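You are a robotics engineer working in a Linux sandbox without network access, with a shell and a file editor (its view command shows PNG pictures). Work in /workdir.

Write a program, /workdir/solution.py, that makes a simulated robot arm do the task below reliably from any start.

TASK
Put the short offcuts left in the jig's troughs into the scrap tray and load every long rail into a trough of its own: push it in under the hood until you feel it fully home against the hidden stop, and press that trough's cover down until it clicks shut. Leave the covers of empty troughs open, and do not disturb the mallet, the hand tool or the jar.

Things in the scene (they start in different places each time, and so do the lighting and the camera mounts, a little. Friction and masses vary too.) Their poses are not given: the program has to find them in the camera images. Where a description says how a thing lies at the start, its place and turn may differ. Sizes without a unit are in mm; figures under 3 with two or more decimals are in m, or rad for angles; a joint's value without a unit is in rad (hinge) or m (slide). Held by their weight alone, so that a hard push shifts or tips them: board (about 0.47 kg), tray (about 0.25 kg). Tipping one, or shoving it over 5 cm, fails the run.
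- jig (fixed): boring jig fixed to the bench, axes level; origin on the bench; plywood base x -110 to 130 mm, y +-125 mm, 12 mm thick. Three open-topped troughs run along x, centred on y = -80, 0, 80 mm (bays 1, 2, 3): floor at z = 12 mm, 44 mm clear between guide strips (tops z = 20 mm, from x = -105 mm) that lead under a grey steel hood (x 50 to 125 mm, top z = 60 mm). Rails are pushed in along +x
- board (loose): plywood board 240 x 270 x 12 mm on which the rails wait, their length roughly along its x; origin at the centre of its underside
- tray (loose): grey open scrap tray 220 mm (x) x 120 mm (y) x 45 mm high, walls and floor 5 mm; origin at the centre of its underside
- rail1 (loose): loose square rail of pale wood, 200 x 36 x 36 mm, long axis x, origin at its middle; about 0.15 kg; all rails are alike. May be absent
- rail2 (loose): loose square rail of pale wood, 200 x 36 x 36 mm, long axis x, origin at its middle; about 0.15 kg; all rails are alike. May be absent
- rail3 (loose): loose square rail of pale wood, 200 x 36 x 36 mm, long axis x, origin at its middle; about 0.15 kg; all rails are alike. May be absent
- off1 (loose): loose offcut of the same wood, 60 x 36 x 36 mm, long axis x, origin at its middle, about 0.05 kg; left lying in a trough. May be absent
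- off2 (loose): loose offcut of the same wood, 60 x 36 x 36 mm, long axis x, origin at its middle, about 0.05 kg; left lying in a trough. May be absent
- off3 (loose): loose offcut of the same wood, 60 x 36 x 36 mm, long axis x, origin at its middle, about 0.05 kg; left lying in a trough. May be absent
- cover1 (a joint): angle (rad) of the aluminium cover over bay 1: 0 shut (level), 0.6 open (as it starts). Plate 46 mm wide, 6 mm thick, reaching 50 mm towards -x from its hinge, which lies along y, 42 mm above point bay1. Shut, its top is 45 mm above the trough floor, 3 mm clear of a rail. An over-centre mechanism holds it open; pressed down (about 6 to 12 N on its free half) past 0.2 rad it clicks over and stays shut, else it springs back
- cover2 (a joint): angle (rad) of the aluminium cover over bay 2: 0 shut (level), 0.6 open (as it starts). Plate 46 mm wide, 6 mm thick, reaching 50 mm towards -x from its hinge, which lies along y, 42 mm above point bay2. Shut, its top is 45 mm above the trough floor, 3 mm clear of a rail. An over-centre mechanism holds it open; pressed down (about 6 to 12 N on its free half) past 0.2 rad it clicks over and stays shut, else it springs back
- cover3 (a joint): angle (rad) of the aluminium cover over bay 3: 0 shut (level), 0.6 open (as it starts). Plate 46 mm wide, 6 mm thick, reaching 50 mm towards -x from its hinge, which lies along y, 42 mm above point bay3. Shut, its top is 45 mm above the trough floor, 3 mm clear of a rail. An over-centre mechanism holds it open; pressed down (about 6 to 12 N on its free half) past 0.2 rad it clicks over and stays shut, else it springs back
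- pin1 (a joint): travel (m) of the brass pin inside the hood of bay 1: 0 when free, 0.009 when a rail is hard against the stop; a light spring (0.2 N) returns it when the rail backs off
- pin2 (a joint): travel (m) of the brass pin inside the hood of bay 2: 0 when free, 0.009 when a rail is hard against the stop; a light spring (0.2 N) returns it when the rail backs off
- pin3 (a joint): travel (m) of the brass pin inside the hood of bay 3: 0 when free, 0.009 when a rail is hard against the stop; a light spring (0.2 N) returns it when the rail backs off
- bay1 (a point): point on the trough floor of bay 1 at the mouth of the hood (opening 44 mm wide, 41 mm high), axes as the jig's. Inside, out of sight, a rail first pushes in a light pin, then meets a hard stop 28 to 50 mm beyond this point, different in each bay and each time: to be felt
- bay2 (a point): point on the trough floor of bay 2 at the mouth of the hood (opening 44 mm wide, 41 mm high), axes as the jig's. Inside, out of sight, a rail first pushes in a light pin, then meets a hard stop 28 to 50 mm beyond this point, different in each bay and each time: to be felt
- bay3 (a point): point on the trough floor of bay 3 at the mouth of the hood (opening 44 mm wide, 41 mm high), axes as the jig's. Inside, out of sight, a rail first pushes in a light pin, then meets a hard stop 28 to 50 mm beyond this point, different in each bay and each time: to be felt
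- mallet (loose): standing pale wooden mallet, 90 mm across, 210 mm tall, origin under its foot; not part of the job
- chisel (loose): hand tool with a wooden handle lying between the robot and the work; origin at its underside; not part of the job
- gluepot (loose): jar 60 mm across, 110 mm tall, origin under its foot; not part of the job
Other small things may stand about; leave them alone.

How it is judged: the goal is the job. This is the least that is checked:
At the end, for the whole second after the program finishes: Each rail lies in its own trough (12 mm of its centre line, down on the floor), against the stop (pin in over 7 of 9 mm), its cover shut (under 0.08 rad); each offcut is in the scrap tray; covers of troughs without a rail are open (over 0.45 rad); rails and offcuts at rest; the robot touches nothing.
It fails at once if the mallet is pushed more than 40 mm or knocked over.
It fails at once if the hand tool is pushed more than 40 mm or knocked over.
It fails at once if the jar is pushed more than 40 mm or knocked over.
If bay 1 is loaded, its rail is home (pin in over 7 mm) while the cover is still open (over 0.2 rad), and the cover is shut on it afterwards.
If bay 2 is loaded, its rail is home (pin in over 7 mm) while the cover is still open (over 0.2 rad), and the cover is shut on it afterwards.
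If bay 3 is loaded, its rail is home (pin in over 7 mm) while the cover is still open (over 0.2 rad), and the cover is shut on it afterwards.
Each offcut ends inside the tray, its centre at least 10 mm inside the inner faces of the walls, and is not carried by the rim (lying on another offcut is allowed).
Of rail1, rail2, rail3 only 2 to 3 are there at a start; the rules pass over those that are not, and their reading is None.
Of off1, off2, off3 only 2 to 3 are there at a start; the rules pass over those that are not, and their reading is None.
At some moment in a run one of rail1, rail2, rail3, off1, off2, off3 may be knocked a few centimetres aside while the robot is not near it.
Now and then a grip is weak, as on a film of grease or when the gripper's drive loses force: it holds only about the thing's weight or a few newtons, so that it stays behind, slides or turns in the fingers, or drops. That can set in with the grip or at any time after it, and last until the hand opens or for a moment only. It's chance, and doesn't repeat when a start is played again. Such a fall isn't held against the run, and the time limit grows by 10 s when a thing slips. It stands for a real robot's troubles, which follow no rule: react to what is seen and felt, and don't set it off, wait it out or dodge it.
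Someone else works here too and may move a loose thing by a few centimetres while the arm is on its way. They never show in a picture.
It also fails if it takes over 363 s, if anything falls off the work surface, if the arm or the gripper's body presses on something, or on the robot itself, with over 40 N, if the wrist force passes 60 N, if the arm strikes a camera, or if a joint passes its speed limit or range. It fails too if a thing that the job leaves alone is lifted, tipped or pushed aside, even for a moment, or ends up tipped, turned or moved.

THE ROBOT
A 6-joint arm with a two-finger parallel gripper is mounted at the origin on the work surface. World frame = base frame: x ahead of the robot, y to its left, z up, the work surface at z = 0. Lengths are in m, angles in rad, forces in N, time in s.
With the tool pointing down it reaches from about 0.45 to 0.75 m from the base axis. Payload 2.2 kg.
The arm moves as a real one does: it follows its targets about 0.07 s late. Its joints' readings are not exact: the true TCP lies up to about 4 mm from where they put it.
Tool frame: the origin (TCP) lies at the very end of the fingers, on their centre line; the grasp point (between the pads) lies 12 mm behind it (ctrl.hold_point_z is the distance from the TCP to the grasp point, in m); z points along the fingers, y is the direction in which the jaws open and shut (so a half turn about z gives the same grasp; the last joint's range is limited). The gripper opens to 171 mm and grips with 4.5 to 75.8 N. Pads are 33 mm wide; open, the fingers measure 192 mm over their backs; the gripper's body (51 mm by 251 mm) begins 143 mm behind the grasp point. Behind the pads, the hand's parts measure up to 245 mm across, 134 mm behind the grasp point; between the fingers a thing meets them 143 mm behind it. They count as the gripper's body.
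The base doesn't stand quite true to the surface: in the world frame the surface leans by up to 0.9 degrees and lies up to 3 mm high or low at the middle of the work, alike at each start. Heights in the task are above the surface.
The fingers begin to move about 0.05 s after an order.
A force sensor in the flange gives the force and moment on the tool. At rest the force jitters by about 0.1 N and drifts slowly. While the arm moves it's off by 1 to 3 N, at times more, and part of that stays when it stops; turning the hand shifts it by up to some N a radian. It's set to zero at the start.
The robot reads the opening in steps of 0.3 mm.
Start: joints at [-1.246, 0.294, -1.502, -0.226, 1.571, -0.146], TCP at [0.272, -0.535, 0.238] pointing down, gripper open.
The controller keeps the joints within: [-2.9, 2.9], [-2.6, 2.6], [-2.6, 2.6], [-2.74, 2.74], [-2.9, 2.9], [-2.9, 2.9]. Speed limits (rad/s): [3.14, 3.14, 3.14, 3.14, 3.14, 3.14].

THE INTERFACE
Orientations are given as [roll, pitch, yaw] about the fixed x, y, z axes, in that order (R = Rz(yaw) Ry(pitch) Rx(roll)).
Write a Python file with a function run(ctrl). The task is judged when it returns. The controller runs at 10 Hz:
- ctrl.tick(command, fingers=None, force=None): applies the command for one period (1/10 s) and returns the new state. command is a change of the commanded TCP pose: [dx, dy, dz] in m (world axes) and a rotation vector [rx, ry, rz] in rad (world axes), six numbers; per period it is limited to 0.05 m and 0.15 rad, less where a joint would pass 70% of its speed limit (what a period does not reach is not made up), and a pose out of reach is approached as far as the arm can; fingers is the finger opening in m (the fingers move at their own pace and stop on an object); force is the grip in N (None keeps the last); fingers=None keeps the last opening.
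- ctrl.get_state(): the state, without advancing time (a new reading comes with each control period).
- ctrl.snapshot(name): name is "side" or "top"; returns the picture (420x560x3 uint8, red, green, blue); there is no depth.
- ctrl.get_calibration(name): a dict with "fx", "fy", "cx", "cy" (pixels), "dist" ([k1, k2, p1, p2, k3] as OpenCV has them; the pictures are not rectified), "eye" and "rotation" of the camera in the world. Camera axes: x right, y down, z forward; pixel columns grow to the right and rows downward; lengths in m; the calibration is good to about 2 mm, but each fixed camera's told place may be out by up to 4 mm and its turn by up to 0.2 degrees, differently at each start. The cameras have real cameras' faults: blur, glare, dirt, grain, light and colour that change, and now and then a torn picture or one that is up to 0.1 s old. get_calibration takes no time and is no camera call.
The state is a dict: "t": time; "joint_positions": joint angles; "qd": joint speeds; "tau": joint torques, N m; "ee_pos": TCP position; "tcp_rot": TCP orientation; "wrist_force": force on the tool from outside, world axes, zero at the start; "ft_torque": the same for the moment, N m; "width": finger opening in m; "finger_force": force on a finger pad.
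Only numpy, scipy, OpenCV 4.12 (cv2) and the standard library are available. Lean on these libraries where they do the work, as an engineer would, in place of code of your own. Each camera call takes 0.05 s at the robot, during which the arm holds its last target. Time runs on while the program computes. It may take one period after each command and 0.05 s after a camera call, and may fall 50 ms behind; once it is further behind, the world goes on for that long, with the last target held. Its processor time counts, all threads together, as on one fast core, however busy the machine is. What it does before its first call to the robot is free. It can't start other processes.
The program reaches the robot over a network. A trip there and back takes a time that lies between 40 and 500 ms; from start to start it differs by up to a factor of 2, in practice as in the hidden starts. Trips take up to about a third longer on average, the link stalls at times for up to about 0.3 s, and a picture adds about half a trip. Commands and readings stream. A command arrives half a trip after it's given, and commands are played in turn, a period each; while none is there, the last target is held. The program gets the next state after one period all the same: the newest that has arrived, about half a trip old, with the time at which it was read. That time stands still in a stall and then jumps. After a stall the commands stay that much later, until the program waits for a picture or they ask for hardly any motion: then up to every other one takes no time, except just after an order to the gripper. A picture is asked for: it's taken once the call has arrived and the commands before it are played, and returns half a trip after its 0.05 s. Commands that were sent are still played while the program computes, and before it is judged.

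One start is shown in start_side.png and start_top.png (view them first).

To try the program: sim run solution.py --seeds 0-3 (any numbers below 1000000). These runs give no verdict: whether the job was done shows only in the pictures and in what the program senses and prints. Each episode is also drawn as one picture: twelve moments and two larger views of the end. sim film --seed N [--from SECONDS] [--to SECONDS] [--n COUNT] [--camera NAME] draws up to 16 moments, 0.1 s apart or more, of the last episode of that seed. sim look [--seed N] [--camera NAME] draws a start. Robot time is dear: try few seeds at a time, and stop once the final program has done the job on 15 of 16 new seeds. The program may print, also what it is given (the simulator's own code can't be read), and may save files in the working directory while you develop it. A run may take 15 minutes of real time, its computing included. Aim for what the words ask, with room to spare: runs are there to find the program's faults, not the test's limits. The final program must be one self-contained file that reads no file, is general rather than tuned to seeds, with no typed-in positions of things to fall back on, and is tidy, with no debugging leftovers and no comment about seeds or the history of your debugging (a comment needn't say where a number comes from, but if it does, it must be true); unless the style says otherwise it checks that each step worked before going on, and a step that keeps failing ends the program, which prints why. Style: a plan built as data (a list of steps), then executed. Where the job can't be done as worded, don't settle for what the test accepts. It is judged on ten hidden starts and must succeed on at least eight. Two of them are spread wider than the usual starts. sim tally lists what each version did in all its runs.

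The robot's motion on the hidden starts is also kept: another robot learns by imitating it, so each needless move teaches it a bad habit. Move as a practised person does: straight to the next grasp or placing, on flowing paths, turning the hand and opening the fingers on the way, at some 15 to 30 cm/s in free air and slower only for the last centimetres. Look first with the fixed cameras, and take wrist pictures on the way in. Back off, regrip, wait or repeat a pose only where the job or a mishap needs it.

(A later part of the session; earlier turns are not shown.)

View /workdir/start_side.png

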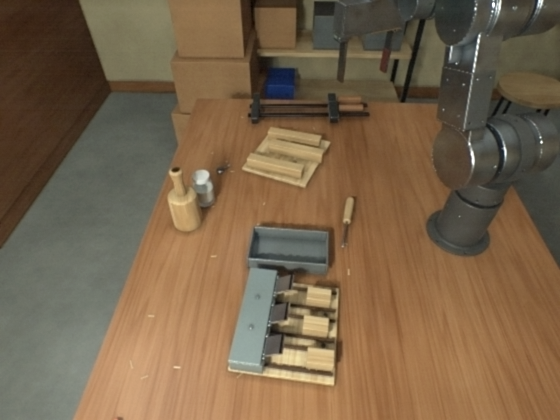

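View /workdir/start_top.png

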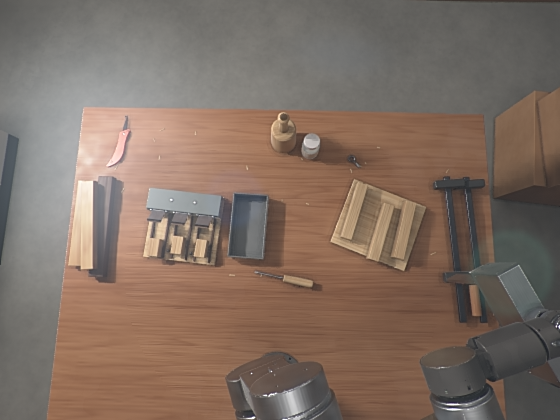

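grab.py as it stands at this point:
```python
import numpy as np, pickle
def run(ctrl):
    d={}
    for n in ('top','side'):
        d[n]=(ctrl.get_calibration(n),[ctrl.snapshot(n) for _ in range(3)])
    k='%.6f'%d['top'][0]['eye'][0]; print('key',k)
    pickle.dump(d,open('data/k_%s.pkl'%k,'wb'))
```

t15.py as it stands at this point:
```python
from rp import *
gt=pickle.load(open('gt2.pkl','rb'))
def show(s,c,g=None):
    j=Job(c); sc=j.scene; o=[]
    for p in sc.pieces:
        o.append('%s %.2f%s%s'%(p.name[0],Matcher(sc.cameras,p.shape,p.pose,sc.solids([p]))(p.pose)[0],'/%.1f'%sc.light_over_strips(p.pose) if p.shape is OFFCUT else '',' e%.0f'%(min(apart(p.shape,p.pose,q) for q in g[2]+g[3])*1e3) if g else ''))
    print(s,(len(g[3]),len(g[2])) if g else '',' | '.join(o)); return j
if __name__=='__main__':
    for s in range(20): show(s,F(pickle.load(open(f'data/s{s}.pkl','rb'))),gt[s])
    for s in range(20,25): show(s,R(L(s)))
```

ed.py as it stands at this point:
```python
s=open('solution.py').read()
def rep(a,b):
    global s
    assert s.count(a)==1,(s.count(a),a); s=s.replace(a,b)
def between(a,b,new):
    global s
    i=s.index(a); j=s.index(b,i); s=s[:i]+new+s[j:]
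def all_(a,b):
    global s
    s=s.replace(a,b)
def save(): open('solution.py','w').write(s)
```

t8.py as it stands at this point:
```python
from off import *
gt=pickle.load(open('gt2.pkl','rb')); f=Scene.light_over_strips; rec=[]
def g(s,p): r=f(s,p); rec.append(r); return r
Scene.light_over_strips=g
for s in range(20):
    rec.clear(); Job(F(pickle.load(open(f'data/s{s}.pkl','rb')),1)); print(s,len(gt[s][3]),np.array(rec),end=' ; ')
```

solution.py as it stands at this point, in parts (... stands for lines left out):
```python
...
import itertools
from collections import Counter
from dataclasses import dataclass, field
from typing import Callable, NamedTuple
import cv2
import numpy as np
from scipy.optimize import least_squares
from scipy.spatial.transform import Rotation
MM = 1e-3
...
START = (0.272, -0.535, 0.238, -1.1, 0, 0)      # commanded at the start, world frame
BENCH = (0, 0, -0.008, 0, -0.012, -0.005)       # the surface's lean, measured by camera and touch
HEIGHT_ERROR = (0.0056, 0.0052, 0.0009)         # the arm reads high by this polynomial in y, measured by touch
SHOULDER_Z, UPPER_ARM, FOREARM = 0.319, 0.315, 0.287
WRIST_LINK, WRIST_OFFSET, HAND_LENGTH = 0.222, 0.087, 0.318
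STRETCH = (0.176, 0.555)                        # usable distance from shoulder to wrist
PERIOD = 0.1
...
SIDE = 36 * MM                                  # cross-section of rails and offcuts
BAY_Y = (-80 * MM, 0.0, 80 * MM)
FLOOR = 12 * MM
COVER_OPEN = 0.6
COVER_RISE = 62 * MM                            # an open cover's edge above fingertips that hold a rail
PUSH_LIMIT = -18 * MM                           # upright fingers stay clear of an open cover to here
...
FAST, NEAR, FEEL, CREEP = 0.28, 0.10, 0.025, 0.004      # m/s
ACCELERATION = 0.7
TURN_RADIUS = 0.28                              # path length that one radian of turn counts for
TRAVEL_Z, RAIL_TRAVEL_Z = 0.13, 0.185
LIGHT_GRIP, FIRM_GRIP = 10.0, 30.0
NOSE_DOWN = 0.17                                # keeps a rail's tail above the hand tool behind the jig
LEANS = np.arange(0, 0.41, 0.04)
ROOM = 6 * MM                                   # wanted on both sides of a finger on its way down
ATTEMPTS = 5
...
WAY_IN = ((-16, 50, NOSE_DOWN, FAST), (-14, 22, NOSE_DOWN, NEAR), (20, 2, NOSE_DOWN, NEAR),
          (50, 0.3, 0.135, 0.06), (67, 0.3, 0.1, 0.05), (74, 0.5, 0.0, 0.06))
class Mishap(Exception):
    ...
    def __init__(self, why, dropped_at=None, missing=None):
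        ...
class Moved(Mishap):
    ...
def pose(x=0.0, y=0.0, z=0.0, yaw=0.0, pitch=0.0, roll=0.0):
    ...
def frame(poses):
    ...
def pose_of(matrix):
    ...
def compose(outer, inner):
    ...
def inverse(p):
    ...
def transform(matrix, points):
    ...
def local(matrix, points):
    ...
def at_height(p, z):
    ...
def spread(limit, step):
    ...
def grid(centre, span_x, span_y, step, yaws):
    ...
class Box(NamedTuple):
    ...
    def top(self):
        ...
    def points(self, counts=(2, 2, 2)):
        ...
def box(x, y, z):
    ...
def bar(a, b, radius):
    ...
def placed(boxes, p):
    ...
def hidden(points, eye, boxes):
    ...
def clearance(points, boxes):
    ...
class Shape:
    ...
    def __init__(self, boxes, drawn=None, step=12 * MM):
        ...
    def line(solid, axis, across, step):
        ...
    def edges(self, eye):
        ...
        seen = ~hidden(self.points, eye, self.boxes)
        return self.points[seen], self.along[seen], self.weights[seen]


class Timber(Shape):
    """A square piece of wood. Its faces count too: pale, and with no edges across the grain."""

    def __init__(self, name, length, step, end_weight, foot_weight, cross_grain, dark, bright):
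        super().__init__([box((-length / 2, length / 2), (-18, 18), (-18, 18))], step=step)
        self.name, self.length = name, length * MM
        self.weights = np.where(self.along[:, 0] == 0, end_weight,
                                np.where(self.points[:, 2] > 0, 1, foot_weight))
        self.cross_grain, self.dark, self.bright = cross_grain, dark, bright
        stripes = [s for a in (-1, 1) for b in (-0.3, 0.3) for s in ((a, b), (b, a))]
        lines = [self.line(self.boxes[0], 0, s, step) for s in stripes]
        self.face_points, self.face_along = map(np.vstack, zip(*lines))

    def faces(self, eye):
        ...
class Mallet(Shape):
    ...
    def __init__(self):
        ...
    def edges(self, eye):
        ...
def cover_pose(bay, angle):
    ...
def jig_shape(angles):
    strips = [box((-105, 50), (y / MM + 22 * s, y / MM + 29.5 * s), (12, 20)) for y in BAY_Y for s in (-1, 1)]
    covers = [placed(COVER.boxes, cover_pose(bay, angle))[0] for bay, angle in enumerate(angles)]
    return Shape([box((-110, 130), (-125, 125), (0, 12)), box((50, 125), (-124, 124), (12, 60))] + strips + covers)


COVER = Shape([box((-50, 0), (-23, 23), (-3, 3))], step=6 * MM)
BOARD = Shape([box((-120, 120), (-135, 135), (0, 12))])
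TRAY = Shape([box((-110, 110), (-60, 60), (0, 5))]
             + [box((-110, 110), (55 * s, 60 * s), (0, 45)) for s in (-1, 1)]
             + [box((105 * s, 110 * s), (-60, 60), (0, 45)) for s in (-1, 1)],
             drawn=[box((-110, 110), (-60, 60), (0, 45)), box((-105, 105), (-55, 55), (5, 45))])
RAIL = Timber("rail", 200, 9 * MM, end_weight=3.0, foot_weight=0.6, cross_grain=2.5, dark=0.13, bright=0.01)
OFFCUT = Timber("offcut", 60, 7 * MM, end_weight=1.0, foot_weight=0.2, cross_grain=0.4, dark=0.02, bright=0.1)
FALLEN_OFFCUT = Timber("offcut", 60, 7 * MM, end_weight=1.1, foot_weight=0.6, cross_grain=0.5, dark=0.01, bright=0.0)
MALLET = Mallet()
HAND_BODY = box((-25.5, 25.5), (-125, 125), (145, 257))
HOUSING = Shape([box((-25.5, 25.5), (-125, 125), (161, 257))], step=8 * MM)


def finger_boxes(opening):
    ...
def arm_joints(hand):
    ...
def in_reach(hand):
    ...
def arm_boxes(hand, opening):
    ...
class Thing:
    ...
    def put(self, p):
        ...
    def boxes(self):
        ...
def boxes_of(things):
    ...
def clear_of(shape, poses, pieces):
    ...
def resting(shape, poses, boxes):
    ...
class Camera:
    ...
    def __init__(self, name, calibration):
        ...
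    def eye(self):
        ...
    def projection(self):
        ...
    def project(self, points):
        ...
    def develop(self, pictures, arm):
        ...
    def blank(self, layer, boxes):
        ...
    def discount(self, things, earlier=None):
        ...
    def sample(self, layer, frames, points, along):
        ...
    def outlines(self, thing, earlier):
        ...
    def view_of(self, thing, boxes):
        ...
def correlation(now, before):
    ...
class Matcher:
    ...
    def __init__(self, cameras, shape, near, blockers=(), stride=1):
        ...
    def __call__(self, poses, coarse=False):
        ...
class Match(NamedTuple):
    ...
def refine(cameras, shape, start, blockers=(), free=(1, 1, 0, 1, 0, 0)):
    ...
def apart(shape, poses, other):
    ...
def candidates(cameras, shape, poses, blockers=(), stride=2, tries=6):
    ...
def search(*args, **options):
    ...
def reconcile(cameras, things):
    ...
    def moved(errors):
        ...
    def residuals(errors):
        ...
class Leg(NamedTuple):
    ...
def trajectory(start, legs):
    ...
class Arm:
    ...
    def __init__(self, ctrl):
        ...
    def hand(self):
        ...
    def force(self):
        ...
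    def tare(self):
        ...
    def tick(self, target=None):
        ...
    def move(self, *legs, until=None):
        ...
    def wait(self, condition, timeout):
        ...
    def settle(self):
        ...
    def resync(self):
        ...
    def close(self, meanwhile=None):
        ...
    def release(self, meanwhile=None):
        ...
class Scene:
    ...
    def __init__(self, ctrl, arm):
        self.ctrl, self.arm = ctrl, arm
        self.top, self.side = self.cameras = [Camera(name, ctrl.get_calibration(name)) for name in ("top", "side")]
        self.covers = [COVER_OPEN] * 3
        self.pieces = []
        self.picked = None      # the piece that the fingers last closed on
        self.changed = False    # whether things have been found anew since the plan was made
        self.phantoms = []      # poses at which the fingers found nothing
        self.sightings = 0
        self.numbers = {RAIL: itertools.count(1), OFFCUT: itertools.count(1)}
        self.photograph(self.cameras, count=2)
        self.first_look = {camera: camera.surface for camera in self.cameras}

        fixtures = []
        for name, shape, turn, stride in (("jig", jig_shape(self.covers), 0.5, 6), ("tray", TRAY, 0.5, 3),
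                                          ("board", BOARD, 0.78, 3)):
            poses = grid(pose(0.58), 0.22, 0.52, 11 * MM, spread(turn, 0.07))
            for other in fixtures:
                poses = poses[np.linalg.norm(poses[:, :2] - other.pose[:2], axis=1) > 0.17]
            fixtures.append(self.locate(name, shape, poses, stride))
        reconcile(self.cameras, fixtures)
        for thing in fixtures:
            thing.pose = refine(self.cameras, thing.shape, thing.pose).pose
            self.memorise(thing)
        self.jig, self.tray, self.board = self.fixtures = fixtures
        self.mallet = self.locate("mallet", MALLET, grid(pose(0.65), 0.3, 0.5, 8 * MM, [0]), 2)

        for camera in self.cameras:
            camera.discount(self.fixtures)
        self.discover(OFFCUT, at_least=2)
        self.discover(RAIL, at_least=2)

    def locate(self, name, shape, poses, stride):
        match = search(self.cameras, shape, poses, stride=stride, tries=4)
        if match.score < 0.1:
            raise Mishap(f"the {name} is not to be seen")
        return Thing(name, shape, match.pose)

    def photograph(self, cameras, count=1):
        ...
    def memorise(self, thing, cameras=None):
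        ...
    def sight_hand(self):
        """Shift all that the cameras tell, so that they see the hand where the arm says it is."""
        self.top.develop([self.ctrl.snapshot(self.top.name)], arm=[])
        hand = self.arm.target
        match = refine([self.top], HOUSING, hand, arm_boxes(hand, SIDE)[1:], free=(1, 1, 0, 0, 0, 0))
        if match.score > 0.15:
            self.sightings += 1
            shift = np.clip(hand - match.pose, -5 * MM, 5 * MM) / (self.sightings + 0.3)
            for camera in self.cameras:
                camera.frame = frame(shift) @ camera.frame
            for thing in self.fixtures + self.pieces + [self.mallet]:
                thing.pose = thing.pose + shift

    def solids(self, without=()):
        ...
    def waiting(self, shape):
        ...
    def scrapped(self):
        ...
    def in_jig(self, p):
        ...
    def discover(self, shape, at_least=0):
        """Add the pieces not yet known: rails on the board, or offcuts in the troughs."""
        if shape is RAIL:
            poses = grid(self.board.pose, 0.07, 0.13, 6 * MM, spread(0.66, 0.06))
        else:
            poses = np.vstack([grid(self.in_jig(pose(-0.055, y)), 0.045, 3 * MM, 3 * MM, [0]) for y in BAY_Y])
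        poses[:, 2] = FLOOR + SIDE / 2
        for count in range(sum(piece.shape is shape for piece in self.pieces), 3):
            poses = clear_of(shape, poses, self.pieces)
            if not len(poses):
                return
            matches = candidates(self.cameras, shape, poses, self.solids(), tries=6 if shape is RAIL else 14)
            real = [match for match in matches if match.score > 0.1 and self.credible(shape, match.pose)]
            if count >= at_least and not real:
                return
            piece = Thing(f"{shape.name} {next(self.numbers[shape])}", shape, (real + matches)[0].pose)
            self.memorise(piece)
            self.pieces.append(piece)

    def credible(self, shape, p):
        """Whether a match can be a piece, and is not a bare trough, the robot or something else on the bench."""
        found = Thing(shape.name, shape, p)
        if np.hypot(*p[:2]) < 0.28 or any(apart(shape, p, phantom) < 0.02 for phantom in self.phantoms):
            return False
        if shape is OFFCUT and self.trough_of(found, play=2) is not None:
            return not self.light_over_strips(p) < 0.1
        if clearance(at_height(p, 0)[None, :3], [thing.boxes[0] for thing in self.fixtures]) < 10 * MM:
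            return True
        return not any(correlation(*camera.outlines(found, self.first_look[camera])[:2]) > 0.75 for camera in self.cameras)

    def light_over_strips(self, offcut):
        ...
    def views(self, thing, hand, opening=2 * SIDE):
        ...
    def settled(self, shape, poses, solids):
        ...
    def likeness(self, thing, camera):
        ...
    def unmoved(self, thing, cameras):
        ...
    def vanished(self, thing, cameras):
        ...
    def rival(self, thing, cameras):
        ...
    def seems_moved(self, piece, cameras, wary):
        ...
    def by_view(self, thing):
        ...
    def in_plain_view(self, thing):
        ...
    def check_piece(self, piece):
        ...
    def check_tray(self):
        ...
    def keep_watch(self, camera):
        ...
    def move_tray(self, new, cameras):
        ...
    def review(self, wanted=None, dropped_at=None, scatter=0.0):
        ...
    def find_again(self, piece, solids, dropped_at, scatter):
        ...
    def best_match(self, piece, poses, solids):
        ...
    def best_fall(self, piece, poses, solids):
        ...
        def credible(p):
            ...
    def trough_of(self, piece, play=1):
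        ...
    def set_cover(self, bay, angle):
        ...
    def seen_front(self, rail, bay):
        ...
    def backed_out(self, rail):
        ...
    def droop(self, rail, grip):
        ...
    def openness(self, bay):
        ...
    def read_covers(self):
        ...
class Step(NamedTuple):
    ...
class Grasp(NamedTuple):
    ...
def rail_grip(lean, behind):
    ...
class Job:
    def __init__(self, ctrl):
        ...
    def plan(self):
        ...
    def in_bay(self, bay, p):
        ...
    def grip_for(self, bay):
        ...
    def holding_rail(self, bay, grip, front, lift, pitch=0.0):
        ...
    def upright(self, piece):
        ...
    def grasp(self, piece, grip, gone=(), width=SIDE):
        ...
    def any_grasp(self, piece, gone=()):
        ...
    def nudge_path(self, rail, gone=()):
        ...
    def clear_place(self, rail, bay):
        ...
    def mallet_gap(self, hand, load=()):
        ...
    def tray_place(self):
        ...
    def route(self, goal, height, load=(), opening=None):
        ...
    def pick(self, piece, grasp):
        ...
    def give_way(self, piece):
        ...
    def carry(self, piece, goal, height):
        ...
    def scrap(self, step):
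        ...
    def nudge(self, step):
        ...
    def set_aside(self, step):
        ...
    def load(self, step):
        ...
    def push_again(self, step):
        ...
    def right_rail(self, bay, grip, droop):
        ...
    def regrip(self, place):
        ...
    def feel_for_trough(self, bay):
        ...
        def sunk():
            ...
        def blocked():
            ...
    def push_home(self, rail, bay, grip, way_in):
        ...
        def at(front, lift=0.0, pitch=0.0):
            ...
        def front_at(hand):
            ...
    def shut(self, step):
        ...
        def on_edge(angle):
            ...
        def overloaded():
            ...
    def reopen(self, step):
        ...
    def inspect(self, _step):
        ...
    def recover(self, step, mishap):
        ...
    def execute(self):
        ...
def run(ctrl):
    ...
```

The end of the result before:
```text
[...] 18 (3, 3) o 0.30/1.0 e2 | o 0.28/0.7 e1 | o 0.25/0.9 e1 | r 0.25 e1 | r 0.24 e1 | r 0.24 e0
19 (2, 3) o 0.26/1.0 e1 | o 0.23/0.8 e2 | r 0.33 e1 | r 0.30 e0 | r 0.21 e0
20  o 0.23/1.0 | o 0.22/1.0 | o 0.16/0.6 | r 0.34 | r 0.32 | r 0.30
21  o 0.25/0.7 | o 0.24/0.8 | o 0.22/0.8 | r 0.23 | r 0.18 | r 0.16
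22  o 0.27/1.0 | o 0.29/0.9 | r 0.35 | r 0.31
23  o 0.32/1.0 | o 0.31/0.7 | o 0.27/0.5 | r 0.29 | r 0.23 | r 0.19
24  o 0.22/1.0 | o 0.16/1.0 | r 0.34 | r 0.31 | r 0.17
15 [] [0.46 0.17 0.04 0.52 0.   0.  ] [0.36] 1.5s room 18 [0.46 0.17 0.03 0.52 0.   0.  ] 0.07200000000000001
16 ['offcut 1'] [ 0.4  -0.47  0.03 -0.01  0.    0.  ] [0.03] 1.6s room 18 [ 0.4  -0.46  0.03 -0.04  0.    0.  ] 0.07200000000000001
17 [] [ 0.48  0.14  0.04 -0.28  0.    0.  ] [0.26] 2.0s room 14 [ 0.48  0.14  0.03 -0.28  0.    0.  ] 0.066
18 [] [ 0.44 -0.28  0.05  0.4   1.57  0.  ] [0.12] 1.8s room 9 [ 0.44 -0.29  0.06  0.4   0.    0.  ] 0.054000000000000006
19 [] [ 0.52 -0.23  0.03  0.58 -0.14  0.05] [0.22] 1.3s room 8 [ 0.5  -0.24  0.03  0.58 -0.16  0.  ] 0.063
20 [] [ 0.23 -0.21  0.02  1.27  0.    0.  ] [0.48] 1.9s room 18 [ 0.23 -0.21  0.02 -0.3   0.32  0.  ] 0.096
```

```bash
cd /workdir && sim run grab.py --seeds 100-129 > g.log; python3 - <<'P'
import re,os
for s,k in re.findall(r'^seed (\d+):.*?key (\S+)',open('g.log').read(),re.S|re.M):
    if os.path.exists(f'data/k_{k}.pkl'): os.rename(f'data/k_{k}.pkl',f'data/s{s}.pkl')
P
head -4 g.log
cat > t16.py <<'P'
from t15 import *
T=[]
seeds=[5,9]+list(range(100,130)) if len(sys.argv)<2 else list(map(int,sys.argv[1:]))
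for s in seeds:
    d=pickle.load(open(f'data/s{s}.pkl','rb')); j=show(s,F(d)); sc=j.scene
    dd=dict(pics=[(s,n,np.mean(d[n][1],0).astype(np.uint8),0,0,0) for n in('top','side')],cal={n:d[n][0] for n in d},frames=[c.frame for c in sc.cameras])
    th=[0]*4+[(p.name,p.pose,0) for p in sc.pieces]
    T+=[tile(dd,0,size=245,w=100,at=sc.jig.pose,things=th),tile(dd,0,size=245,w=120,at=sc.board.pose,things=th)]
sheet(T,8)
P
python3 t16.py
```

View /workdir/z.png

```text
seed 100: ran (3.31 s)
  peaks (forces smoothed over 0.04 s; joint_speed as a share of its limit): {'wrist_N': 0.1, 'joint_speed': 0.0}
  printed:
    key 0.362412
5  o 0.39/1.0 | o 0.31/0.9 | o 0.12/0.4 | r 0.28 | r 0.20
9  o 0.35/1.0 | o 0.24/0.9 | o 0.11/0.1 | r 0.27 | r 0.21 | r 0.21
100  o 0.28/0.7 | o 0.28/0.7 | r 0.37 | r 0.19 | r 0.19
101  o 0.30/0.7 | o 0.24/0.8 | r 0.32 | r 0.26
102  o 0.28/0.5 | o 0.26/0.7 | r 0.28 | r 0.17
103  o 0.28/0.9 | o 0.26/1.0 | r 0.37 | r 0.27 | r 0.25
104  o 0.28/0.6 | o 0.28/0.8 | o 0.27/0.7 | r 0.30 | r 0.25
105  o 0.24/0.6 | o 0.23/0.8 | o 0.23/0.7 | r 0.27 | r 0.16
106  o 0.33/1.0 | o 0.32/1.0 | o 0.32/1.0 | r 0.25 | r 0.25
107  o 0.34/1.0 | o 0.32/1.0 | o 0.31/0.8 | r 0.17 | r 0.18
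108  o 0.34/1.0 | o 0.25/0.9 | r 0.26 | r 0.19 | r 0.14
109  o 0.33/1.0 | o 0.29/1.0 | r 0.31 | r 0.22 | r 0.16
110  o 0.33/1.0 | o 0.16/0.9 | o 0.17/0.1 | r 0.27 | r 0.27 | r 0.18
111  o 0.32/0.7 | o 0.31/0.9 | o 0.26/1.0 | r 0.34 | r 0.21
112  o 0.31/0.9 | o 0.28/1.0 | r 0.29 | r 0.23 | r 0.23
113  o 0.31/1.0 | o 0.28/0.7 | o 0.28/1.0 | r 0.40 | r 0.29 | r 0.26
114  o 0.35/1.0 | o 0.31/1.0 | r 0.49 | r 0.31
115  o 0.25/1.0 | o 0.22/1.0 | r 0.26 | r 0.23 | r 0.14
116  o 0.40/1.0 | o 0.39/1.0 | o 0.33/0.8 | r 0.37 | r 0.31 | r 0.31
117  o 0.30/1.0 | o 0.29/0.8 | o 0.22/0.6 | r 0.23 | r 0.09
118  o 0.27/0.4 | o 0.24/0.7 | o 0.20/0.5 | r 0.35 | r 0.29
119  o 0.37/0.8 | o 0.34/1.0 | o 0.29/0.8 | r 0.26 | r 0.19
120  o 0.35/1.0 | o 0.30/1.0 | o 0.12/0.2 | r 0.24 | r 0.20 | r 0.18
121  o 0.32/0.9 | o 0.32/0.8 | o 0.30/0.9 | r 0.23 | r 0.22 | r 0.21
122  o 0.39/1.0 | o 0.37/1.0 | o 0.29/1.0 | r 0.37 | r 0.31 | r 0.26
123  o 0.26/1.0 | o 0.23/1.0 | r 0.28 | r 0.27 | r 0.17
124  o 0.35/1.0 | o 0.27/1.0 | r 0.29 | r 0.23 | r 0.17
125  o 0.30/1.0 | o 0.29/0.8 | o 0.24/0.5 | r 0.31 | r 0.22
126  o 0.28/1.0 | o 0.24/0.8 | r 0.20 | r 0.21 | r 0.09
127  o 0.39/0.9 | o 0.41/0.9 | o 0.40/0.9 | r 0.37 | r 0.27
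128  o 0.23/0.8 | o 0.22/1.0 | o 0.22/0.5 | r 0.36 | r 0.27 | r 0.17
129  o 0.31/1.0 | o 0.25/1.0 | o 0.22/0.7 | r 0.29 | r 0.19
```

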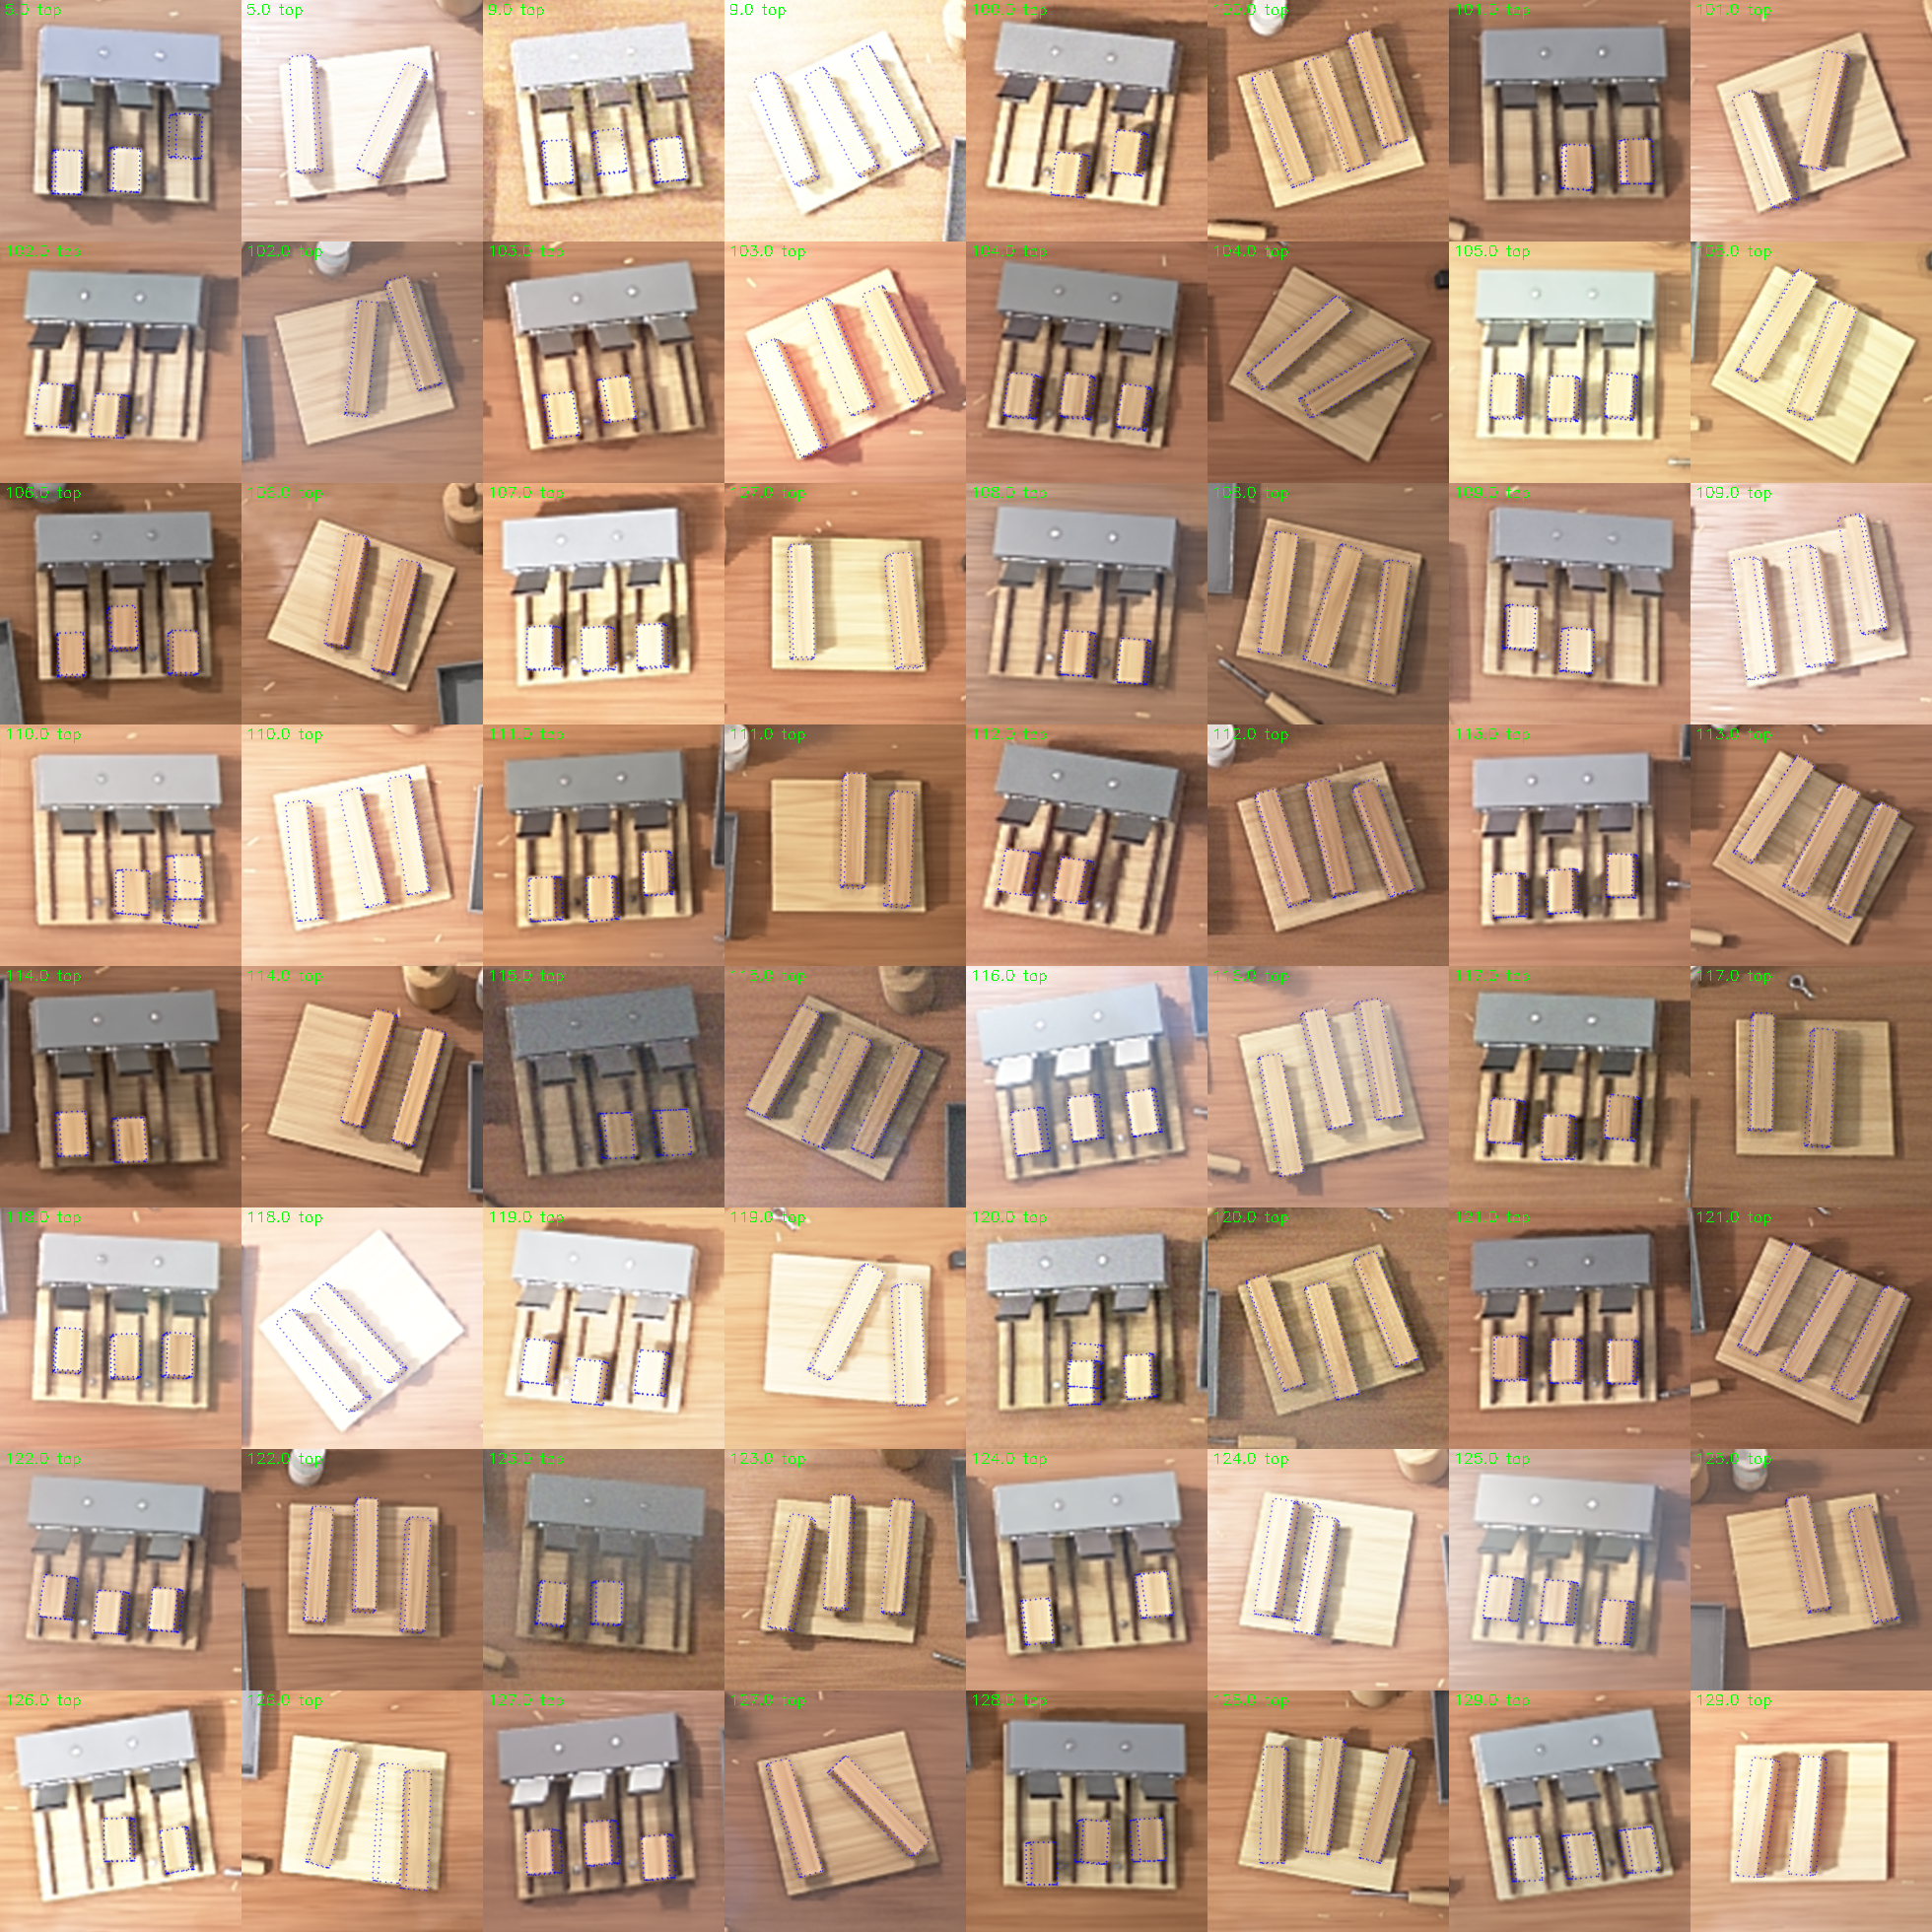

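```bash
cd /workdir && python3 - <<'P'
from ed import *
between("            matches = candidates(self.cameras, shape, poses, self.solids(), tries=6","            if count >= at_least",'''            for camera in self.cameras:
                camera.discount(self.fixtures + self.pieces)
            matches = candidates(self.cameras, shape, poses, self.solids(), tries=6 if shape is RAIL else 14)
            real = [match for match in matches if match.score > shape.least_score and self.credible(shape, match.pose)
                    and clearance(match.pose[None, :3], boxes_of(self.pieces)) > 28 * MM]
''')
rep("cross_grain, dark, bright):","cross_grain, dark, bright, least_score):")
rep("self.cross_grain, self.dark, self.bright = cross_grain, dark, bright","self.cross_grain, self.dark, self.bright, self.least_score = cross_grain, dark, bright, least_score")
rep("bright=0.01)","bright=0.01, least_score=0.1)")
rep("bright=0.1)","bright=0.1, least_score=0.14)")
rep("bright=0.0)","bright=0.0, least_score=0.115)")
rep("light_over_strips(p) < 0.1","light_over_strips(p) < 0.25")
save()
P
cat > t17.py <<'P'
from t15 import *
cs=solution.candidates; last={}
def c2(c,sh,*a,**k):
    m=cs(c,sh,*a,**k); last.setdefault(sh,[]).append(m); return m
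solution.candidates=c2
for s in list(range(25))+list(range(100,130)):
    last.clear(); t=time.time(); sc=Job(F(pickle.load(open(f'data/s{s}.pkl','rb')),int(sys.argv[1])) if not 20<=s<100 else R(L(s))).scene; t=time.time()-t; o=''
    for sh in (OFFCUT,RAIL):
        P=[p for p in sc.pieces if p.shape is sh]; o+='  %s%d:'%(sh.name[0],len(P))
        for k,ms in enumerate(last[sh]):
            ms=[m for m in ms if sc.credible(sh,m.pose) and clearance(m.pose[None,:3],boxes_of(P[:k]))>.028]
            o+=' %.2f'%ms[0].score+('/%.1f'%sc.light_over_strips(ms[0].pose) if sh is OFFCUT else '') if ms else ' ---     '
    print(s,o,'%.1fs'%t)
P
python3 t17.py 0
```

```text
0   o3: 0.34/0.9 0.28/0.7 0.26/0.8  r3: 0.29 0.25 0.21 1.4s
1   o2: 0.36/1.0 0.26/0.9 ---       r2: 0.23 0.23 0.01 1.4s
2   o2: 0.34/0.9 0.21/1.0 0.14/-1.5  r2: 0.34 0.18 0.05 1.3s
3   o2: 0.35/1.0 0.33/1.0 ---       r3: 0.30 0.28 0.27 1.4s
4   o2: 0.27/0.8 0.23/0.6 ---       r3: 0.30 0.25 0.18 1.4s
5   o2: 0.40/1.0 0.30/0.9 0.13/0.4  r2: 0.32 0.20 0.04 1.3s
6   o3: 0.34/0.9 0.33/0.9 0.31/0.9  r3: 0.34 0.31 0.25 1.5s
7   o3: 0.34/1.0 0.30/0.9 0.27/0.7  r3: 0.46 0.33 0.29 1.4s
8   o2: 0.38/1.0 0.34/1.0 ---       r3: 0.30 0.29 0.25 1.4s
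9   o2: 0.35/1.0 0.24/0.9 0.10/0.4  r3: 0.27 0.22 0.21 1.4s
10   o3: 0.33/1.0 0.27/1.0 0.27/1.0  r3: 0.23 0.20 0.15 1.4s
11   o2: 0.31/1.0 0.29/1.0 ---       r3: 0.38 0.29 0.23 1.3s
12   o3: 0.33/1.0 0.30/0.9 0.25/1.0  r3: 0.35 0.28 0.26 1.4s
13   o2: 0.33/1.0 0.26/1.0 ---       r2: 0.28 0.26 -0.03 1.4s
14   o3: 0.40/1.0 0.28/1.0 0.26/1.0  r3: 0.34 0.28 0.19 1.5s
15   o2: 0.34/0.9 0.34/0.8 ---       r3: 0.29 0.27 0.18 1.3s
16   o3: 0.31/1.0 0.31/1.0 0.27/1.0  r2: 0.29 0.27 -0.01 1.4s
17   o3: 0.29/0.9 0.27/1.0 0.27/0.8  r3: 0.28 0.20 0.16 1.4s
18   o3: 0.30/1.0 0.28/0.7 0.25/0.9  r3: 0.25 0.25 0.25 1.4s
19   o2: 0.26/1.0 0.22/0.8 ---       r3: 0.33 0.30 0.22 1.4s
20   o3: 0.24/1.0 0.22/1.0 0.16/0.6  r3: 0.34 0.33 0.31 1.4s
21   o3: 0.26/0.7 0.26/0.8 0.22/0.8  r3: 0.23 0.18 0.15 1.5s
22   o2: 0.29/1.0 0.28/0.9 ---       r2: 0.35 0.31 -0.04 1.4s
23   o3: 0.33/1.0 0.33/0.7 0.28/0.5  r3: 0.29 0.23 0.19 1.4s
24   o2: 0.23/1.0 0.19/1.0 ---       r3: 0.36 0.31 0.17 1.5s
100   o2: 0.28/0.7 0.27/0.7 ---       r3: 0.36 0.19 0.17 1.4s
101   o2: 0.31/0.7 0.25/0.8 ---       r2: 0.32 0.26 ---      1.4s
102   o2: 0.29/0.5 0.27/0.7 ---       r2: 0.27 0.17 -0.01 1.4s
103   o2: 0.28/0.9 0.26/1.0 ---       r3: 0.37 0.27 0.25 1.5s
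104   o3: 0.29/0.6 0.28/0.8 0.27/0.7  r2: 0.35 0.26 -0.01 1.4s
105   o3: 0.24/0.6 0.24/0.8 0.23/0.7  r2: 0.27 0.16 -0.03 1.5s
106   o3: 0.32/1.0 0.32/1.0 0.31/1.0  r2: 0.26 0.25 -0.01 1.5s
107   o3: 0.34/1.0 0.33/1.0 0.29/0.8  r2: 0.20 0.19 -0.02 1.5s
108   o2: 0.34/1.0 0.26/0.9 ---       r3: 0.26 0.19 0.15 1.5s
109   o2: 0.36/1.0 0.32/1.0 ---       r3: 0.32 0.22 0.16 1.6s
110   o2: 0.34/1.0 0.18/0.9 ---       r3: 0.27 0.27 0.18 1.5s
111   o3: 0.33/0.7 0.31/0.9 0.28/1.0  r2: 0.34 0.22 -0.03 1.4s
112   o2: 0.32/0.9 0.29/1.0 ---       r3: 0.29 0.23 0.22 1.5s
113   o3: 0.31/1.0 0.28/0.7 0.28/1.0  r3: 0.40 0.33 0.24 1.4s
114   o2: 0.34/1.0 0.31/1.0 ---       r2: 0.49 0.31 0.02 1.5s
115   o2: 0.25/1.0 0.24/1.0 ---       r3: 0.26 0.23 0.14 1.5s
116   o3: 0.40/1.0 0.39/1.0 0.33/0.8  r3: 0.37 0.31 0.31 1.4s
117   o3: 0.31/1.0 0.28/0.8 0.23/0.6  r2: 0.23 0.09 -0.01 1.5s
118   o3: 0.26/0.4 0.24/0.7 0.21/0.5  r2: 0.35 0.29 0.01 1.4s
119   o3: 0.37/0.8 0.34/1.0 0.30/0.8  r2: 0.26 0.22 0.08 1.5s
120   o2: 0.37/1.0 0.31/1.0 ---       r3: 0.24 0.20 0.18 1.5s
121   o3: 0.33/0.9 0.32/0.8 0.29/0.9  r3: 0.23 0.22 0.25 1.5s
122   o3: 0.41/1.0 0.39/1.0 0.30/1.0  r3: 0.37 0.29 0.27 1.4s
123   o2: 0.26/1.0 0.26/1.0 ---       r3: 0.28 0.27 0.17 1.5s
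124   o2: 0.38/1.0 0.27/1.0 -0.04/-1.4  r2: 0.31 0.21 0.02 1.5s
125   o3: 0.32/1.0 0.28/0.8 0.24/0.5  r2: 0.31 0.26 -0.02 1.4s
126   o2: 0.28/1.0 0.25/0.8 ---       r2: 0.24 0.22 0.05 1.4s
127   o3: 0.42/0.9 0.41/0.9 0.40/0.9  r2: 0.38 0.27 -0.15 1.4s
128   o3: 0.24/0.8 0.23/1.0 0.22/0.5  r3: 0.36 0.28 0.17 1.5s
129   o3: 0.30/1.0 0.26/1.0 0.22/0.7  r2: 0.29 0.19 0.04 1.5s
```

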